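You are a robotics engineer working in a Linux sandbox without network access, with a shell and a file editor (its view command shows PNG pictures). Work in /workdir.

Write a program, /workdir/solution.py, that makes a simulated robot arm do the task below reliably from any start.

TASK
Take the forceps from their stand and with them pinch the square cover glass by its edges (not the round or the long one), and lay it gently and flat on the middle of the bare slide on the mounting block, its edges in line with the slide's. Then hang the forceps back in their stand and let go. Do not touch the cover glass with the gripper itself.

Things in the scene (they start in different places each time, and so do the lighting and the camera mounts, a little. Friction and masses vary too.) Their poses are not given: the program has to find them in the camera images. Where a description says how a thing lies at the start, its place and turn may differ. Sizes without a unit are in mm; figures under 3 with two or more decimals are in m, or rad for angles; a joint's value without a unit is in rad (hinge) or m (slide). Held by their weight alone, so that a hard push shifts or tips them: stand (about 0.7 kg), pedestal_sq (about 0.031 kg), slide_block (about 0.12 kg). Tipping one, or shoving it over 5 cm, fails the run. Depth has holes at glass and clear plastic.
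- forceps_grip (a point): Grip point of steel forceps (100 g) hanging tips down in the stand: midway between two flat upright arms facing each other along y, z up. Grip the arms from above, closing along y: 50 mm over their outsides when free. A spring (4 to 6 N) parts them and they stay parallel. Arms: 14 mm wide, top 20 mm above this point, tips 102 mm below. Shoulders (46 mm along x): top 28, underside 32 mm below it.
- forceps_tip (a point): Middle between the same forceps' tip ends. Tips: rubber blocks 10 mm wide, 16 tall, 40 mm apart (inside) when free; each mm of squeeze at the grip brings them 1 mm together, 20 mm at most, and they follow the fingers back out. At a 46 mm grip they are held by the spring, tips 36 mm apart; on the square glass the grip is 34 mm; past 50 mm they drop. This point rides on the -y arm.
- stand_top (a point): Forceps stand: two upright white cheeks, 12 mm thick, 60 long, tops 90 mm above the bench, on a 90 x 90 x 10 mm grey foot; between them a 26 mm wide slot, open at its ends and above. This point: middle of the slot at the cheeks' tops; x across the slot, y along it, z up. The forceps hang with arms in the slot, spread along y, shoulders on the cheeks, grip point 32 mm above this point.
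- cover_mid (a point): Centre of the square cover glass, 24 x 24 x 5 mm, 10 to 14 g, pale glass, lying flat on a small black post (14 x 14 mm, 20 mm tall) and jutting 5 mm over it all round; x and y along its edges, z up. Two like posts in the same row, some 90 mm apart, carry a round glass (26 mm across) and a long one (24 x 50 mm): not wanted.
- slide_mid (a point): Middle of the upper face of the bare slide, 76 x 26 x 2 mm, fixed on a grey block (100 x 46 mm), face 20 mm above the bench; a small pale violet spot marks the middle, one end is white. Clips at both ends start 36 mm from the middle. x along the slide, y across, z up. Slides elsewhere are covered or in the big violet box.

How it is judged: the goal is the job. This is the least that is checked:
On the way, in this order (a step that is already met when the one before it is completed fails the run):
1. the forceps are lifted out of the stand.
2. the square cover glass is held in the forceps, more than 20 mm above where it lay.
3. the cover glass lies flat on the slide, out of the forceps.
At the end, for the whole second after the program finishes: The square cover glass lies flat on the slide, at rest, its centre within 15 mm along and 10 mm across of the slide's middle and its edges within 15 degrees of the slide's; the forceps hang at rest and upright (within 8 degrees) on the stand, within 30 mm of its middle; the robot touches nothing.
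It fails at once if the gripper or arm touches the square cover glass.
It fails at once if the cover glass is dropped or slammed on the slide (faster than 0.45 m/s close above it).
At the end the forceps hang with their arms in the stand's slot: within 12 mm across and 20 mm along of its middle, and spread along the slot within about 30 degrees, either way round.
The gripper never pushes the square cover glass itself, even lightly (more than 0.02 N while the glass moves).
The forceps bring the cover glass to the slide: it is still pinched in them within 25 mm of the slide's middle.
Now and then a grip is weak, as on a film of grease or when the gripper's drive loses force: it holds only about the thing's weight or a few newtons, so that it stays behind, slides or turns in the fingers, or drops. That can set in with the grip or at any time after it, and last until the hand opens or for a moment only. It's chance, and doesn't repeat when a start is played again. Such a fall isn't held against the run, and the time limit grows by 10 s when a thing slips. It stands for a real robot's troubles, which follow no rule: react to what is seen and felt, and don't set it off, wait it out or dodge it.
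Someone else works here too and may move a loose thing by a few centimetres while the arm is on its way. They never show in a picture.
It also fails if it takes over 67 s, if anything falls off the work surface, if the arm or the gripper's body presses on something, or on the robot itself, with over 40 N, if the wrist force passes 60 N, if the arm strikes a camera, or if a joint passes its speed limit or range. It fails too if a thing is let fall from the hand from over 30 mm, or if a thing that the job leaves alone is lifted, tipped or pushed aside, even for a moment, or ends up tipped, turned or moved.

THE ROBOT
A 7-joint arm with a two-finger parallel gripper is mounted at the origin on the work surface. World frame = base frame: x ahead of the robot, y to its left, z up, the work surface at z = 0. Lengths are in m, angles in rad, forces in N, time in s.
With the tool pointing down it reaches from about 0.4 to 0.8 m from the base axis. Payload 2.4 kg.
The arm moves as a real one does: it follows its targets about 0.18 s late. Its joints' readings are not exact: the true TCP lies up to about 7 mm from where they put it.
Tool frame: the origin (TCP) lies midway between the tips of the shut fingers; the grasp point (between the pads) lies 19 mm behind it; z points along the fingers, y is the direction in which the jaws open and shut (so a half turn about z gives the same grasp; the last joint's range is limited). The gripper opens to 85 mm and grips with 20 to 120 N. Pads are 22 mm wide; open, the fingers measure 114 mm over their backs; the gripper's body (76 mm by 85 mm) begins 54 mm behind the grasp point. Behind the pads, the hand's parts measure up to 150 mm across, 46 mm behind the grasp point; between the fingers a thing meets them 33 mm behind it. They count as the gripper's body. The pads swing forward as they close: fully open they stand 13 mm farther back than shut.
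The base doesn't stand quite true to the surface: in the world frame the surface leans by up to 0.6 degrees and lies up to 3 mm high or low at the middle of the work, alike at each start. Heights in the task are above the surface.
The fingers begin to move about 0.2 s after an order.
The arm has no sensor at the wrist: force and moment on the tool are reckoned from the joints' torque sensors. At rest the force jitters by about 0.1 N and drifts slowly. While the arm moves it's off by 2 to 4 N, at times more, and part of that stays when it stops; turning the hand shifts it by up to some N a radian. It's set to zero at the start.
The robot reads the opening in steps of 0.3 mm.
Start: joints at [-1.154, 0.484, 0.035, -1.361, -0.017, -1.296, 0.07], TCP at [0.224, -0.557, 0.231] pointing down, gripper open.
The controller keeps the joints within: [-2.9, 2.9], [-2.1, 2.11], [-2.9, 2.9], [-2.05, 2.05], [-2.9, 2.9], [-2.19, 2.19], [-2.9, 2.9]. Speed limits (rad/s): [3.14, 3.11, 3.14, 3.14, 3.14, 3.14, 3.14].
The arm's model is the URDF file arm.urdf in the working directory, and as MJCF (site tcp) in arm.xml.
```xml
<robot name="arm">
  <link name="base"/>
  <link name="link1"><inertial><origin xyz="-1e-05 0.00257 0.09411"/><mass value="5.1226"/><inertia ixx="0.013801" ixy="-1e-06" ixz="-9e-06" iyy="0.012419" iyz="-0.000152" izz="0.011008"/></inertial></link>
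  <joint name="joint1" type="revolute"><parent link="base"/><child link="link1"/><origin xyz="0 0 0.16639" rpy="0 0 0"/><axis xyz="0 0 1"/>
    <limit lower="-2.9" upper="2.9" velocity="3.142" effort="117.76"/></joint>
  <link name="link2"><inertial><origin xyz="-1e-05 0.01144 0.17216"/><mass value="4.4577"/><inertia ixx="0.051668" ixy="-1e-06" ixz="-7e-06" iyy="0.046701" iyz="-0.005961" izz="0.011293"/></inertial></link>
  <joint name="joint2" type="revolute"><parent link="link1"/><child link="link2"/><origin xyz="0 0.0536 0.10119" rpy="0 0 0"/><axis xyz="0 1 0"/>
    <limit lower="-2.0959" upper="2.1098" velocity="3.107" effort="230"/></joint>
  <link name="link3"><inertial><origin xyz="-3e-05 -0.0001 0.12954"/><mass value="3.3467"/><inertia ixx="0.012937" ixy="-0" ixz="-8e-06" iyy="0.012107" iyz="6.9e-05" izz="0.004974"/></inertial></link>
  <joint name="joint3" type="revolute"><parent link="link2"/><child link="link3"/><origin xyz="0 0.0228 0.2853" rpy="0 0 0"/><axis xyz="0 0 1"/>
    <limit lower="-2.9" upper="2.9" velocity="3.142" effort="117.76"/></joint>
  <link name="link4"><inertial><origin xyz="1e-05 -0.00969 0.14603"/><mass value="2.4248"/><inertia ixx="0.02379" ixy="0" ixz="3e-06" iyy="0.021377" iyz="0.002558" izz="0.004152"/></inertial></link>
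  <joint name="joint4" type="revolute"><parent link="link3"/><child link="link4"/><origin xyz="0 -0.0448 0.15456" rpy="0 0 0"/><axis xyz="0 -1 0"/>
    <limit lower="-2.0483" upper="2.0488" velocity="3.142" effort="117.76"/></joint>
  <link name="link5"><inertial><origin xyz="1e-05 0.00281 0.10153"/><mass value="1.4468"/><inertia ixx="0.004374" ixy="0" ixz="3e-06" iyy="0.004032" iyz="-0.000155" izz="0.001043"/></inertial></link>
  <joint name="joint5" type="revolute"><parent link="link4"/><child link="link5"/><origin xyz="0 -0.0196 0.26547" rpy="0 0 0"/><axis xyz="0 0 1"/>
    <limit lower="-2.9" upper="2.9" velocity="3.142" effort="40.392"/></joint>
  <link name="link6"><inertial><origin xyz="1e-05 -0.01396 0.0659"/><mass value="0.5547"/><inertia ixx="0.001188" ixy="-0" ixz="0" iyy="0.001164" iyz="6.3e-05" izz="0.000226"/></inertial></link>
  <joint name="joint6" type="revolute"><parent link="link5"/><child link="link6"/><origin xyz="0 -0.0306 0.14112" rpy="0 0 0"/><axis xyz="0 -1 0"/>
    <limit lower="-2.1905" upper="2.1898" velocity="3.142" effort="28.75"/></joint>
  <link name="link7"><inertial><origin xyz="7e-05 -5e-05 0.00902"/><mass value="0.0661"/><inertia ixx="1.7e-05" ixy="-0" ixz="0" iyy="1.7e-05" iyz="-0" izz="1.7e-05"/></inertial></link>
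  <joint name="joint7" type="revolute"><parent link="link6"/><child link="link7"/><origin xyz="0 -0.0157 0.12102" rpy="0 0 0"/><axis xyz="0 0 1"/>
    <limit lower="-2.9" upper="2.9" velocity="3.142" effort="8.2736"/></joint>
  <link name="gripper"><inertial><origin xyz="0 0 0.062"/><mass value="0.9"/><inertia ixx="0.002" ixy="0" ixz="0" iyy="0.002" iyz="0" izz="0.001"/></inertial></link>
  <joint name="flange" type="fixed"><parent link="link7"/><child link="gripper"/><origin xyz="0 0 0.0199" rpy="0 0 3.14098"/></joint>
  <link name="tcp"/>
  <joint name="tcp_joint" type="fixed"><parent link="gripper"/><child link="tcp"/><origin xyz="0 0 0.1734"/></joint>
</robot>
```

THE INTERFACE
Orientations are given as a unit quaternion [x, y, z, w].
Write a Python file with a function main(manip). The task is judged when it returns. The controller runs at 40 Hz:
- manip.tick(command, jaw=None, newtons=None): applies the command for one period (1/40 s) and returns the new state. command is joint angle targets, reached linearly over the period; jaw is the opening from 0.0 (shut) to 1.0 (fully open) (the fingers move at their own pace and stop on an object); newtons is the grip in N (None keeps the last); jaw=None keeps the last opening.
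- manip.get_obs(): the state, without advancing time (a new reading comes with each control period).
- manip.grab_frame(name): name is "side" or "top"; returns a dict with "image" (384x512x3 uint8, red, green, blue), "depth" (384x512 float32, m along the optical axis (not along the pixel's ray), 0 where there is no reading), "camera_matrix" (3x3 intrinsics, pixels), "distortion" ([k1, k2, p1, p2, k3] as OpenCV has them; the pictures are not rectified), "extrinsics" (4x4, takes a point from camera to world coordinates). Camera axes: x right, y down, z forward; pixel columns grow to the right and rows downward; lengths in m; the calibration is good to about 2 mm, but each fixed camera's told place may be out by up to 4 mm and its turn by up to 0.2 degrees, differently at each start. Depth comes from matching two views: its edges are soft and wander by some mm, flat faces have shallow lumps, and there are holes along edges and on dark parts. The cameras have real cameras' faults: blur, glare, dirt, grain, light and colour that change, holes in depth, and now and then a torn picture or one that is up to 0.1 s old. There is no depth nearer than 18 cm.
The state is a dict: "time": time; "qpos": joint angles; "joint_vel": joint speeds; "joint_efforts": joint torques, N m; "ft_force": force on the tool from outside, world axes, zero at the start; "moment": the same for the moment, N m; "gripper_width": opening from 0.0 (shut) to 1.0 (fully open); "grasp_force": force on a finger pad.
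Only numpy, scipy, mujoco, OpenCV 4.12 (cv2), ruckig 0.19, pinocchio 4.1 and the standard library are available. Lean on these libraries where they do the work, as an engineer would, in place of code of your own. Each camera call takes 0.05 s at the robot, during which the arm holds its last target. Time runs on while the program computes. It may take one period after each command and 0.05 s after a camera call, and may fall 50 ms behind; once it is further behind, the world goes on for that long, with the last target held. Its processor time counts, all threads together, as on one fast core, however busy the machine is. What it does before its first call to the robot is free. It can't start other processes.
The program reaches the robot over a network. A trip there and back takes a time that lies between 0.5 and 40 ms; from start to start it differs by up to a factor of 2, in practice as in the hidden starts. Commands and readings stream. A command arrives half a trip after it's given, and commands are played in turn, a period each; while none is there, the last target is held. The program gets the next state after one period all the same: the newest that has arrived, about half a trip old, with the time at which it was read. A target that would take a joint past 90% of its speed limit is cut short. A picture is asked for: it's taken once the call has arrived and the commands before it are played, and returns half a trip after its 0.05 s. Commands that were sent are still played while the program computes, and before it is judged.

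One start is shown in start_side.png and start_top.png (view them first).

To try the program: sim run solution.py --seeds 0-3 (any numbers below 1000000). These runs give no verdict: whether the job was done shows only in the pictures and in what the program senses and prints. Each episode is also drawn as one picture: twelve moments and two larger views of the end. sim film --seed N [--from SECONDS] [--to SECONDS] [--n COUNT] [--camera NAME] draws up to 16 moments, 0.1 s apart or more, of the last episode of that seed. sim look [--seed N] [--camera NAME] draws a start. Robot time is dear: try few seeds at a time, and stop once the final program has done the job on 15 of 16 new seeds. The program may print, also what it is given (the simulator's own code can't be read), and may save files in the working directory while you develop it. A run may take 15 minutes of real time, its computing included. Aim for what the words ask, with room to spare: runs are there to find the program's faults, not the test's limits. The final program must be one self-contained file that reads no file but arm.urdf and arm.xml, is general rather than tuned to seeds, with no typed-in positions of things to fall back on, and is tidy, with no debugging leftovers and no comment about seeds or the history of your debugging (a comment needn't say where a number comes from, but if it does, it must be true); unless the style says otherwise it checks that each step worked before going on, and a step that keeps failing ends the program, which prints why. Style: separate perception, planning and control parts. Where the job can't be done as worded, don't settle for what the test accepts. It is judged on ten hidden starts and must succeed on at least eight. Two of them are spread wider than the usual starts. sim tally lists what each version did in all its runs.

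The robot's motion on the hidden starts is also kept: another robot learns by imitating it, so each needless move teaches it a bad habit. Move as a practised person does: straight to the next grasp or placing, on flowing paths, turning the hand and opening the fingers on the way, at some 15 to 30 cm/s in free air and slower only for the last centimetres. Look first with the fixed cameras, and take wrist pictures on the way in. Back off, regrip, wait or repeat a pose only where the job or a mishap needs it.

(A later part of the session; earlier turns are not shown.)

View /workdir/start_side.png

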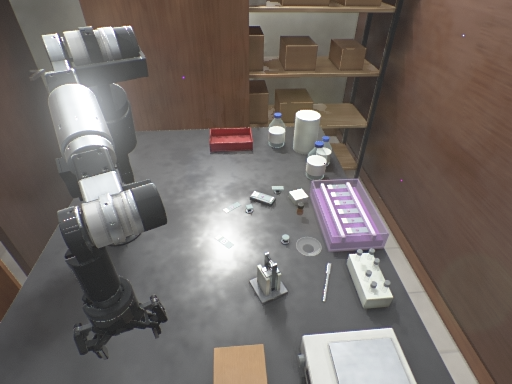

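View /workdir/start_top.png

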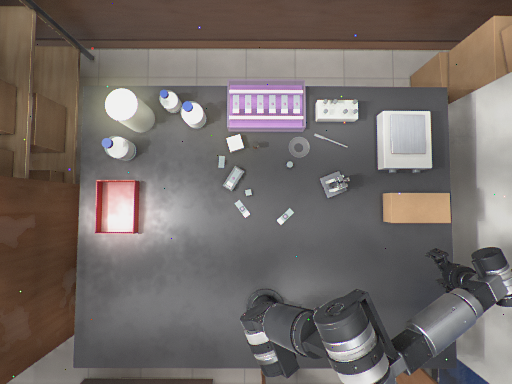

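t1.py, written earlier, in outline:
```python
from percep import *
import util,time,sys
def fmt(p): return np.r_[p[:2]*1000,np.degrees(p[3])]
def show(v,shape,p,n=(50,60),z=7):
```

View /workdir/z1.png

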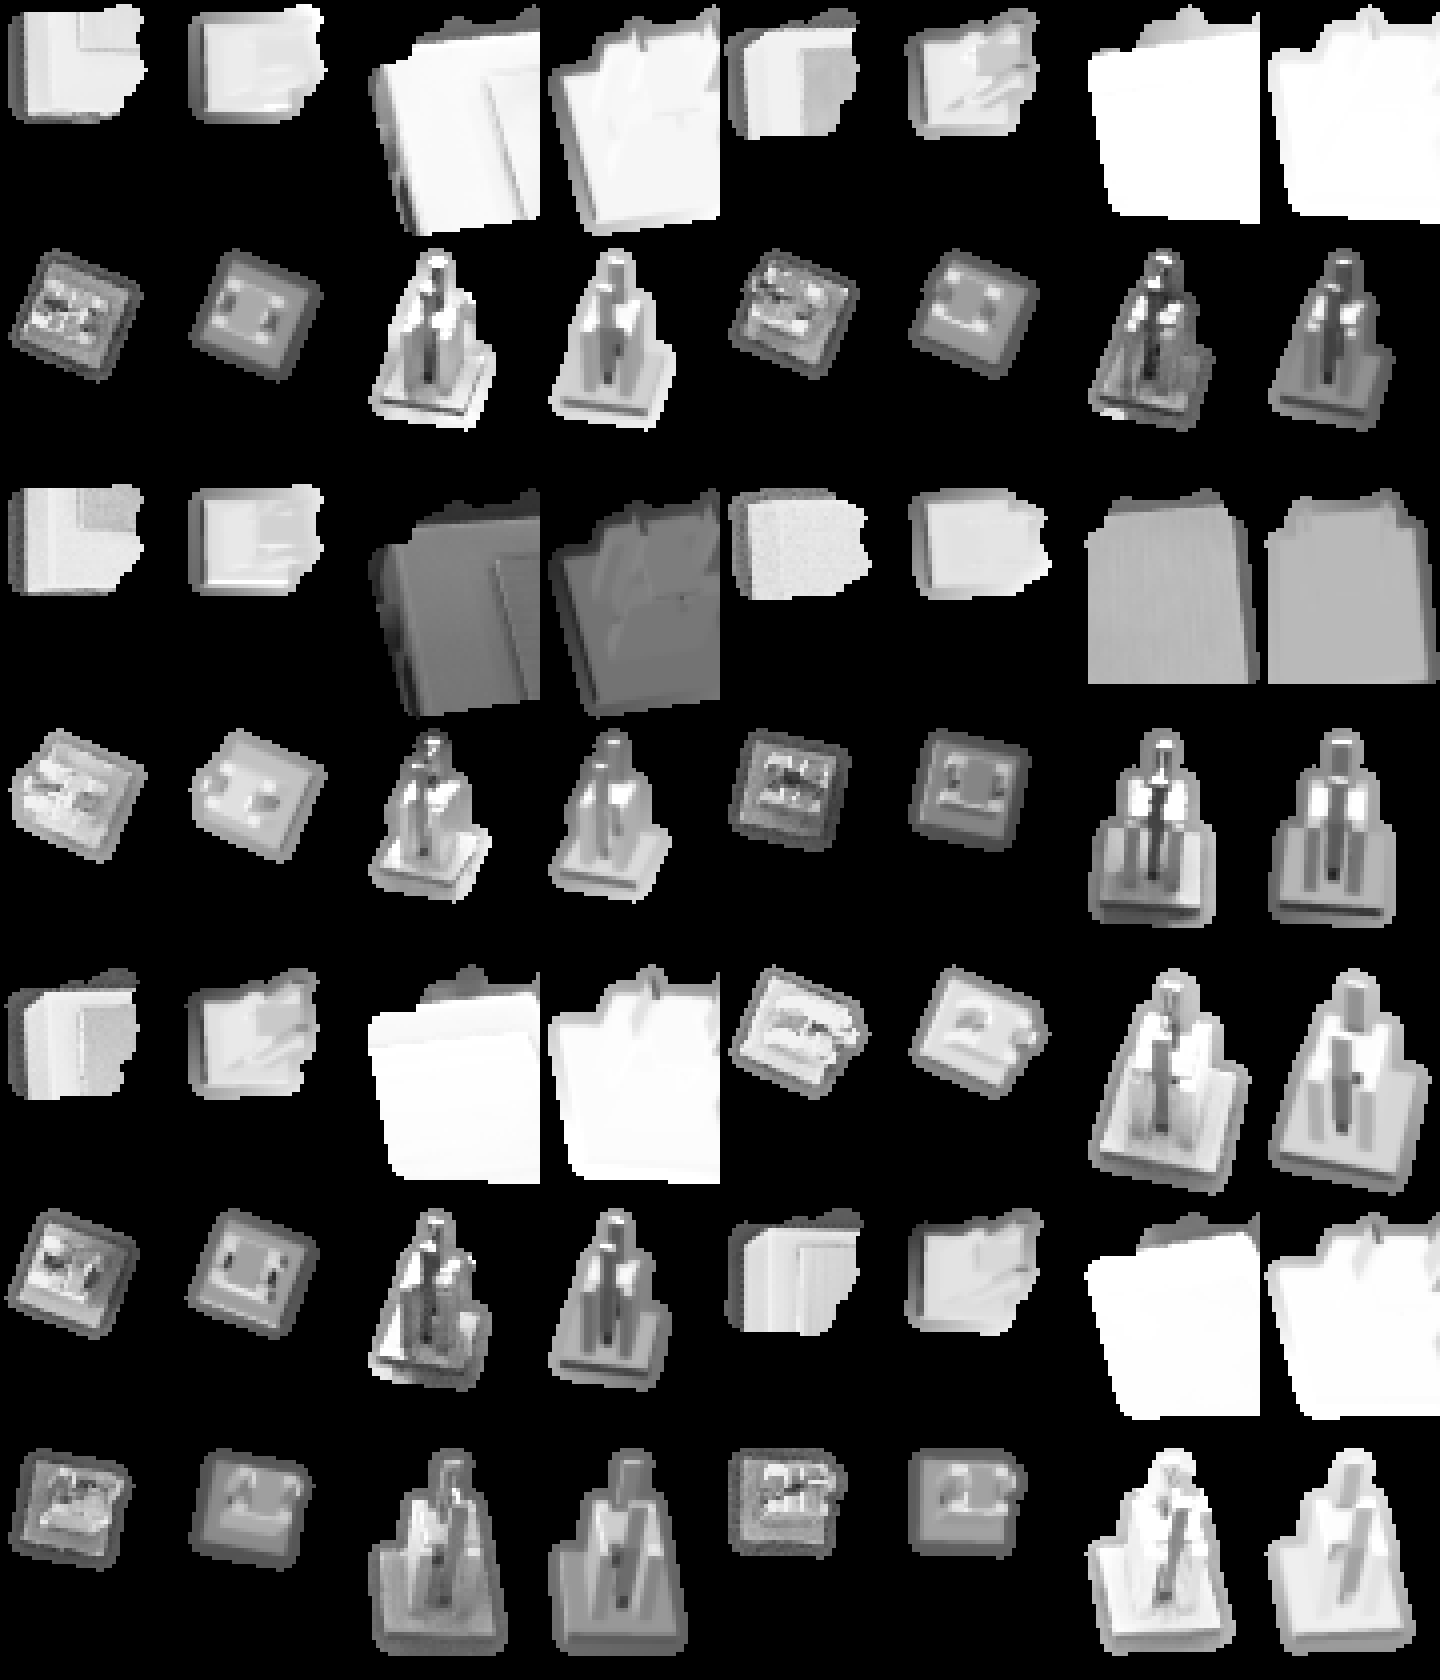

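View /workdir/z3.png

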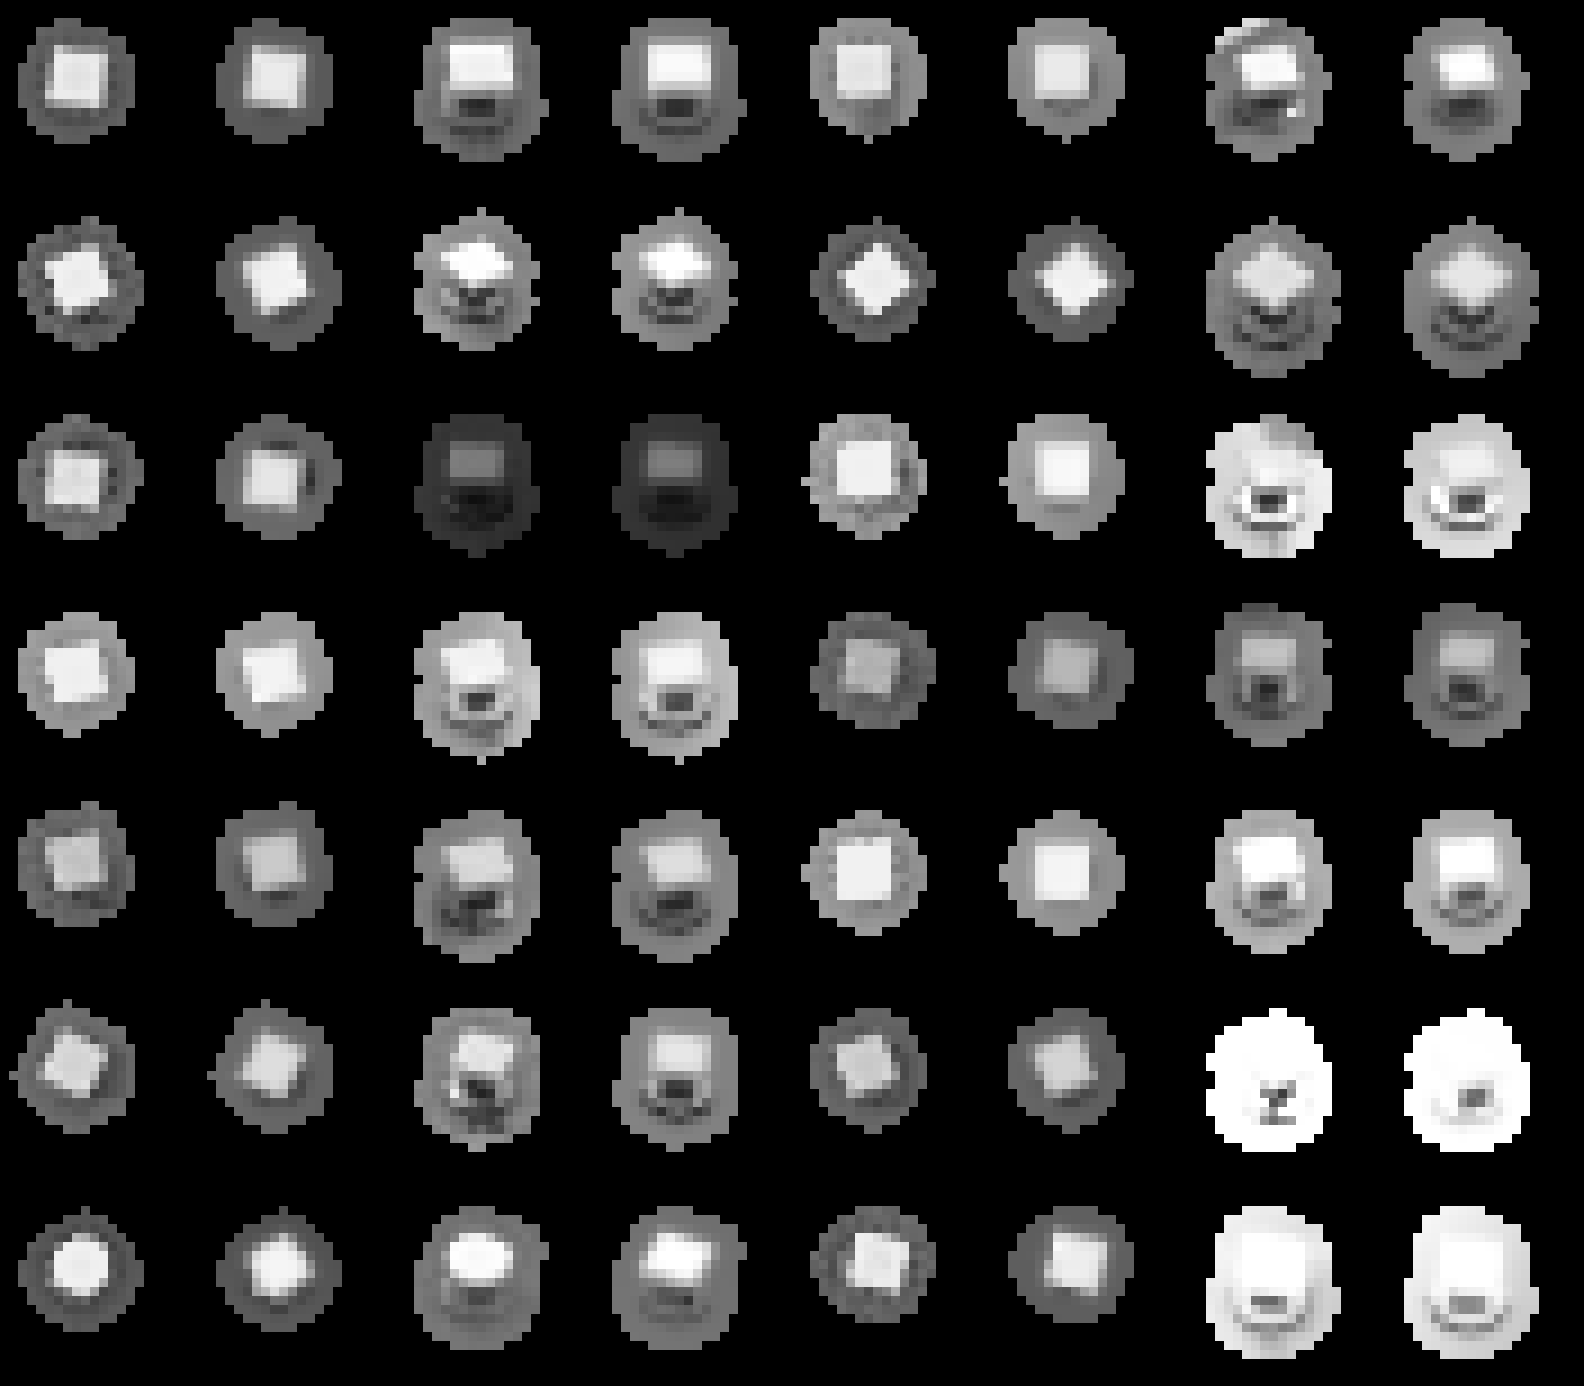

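```bash
cd /workdir; cat > t2.py <<'E'
from t1 import *
V=views(27);g=Grid((.38,-.12),(.62,.10),.0005)
o=[]
for v in V:
    o+= [v.rectified(v.grey,g,.025),v.rectified(v.holes,g,.025)*255]
cv2.imwrite('z1.png',util.grid([x[::-1,::-1].astype(np.uint8) for x in o],4))
E
python3 t2.py
```

View /workdir/z1.png

View /workdir/z2.png

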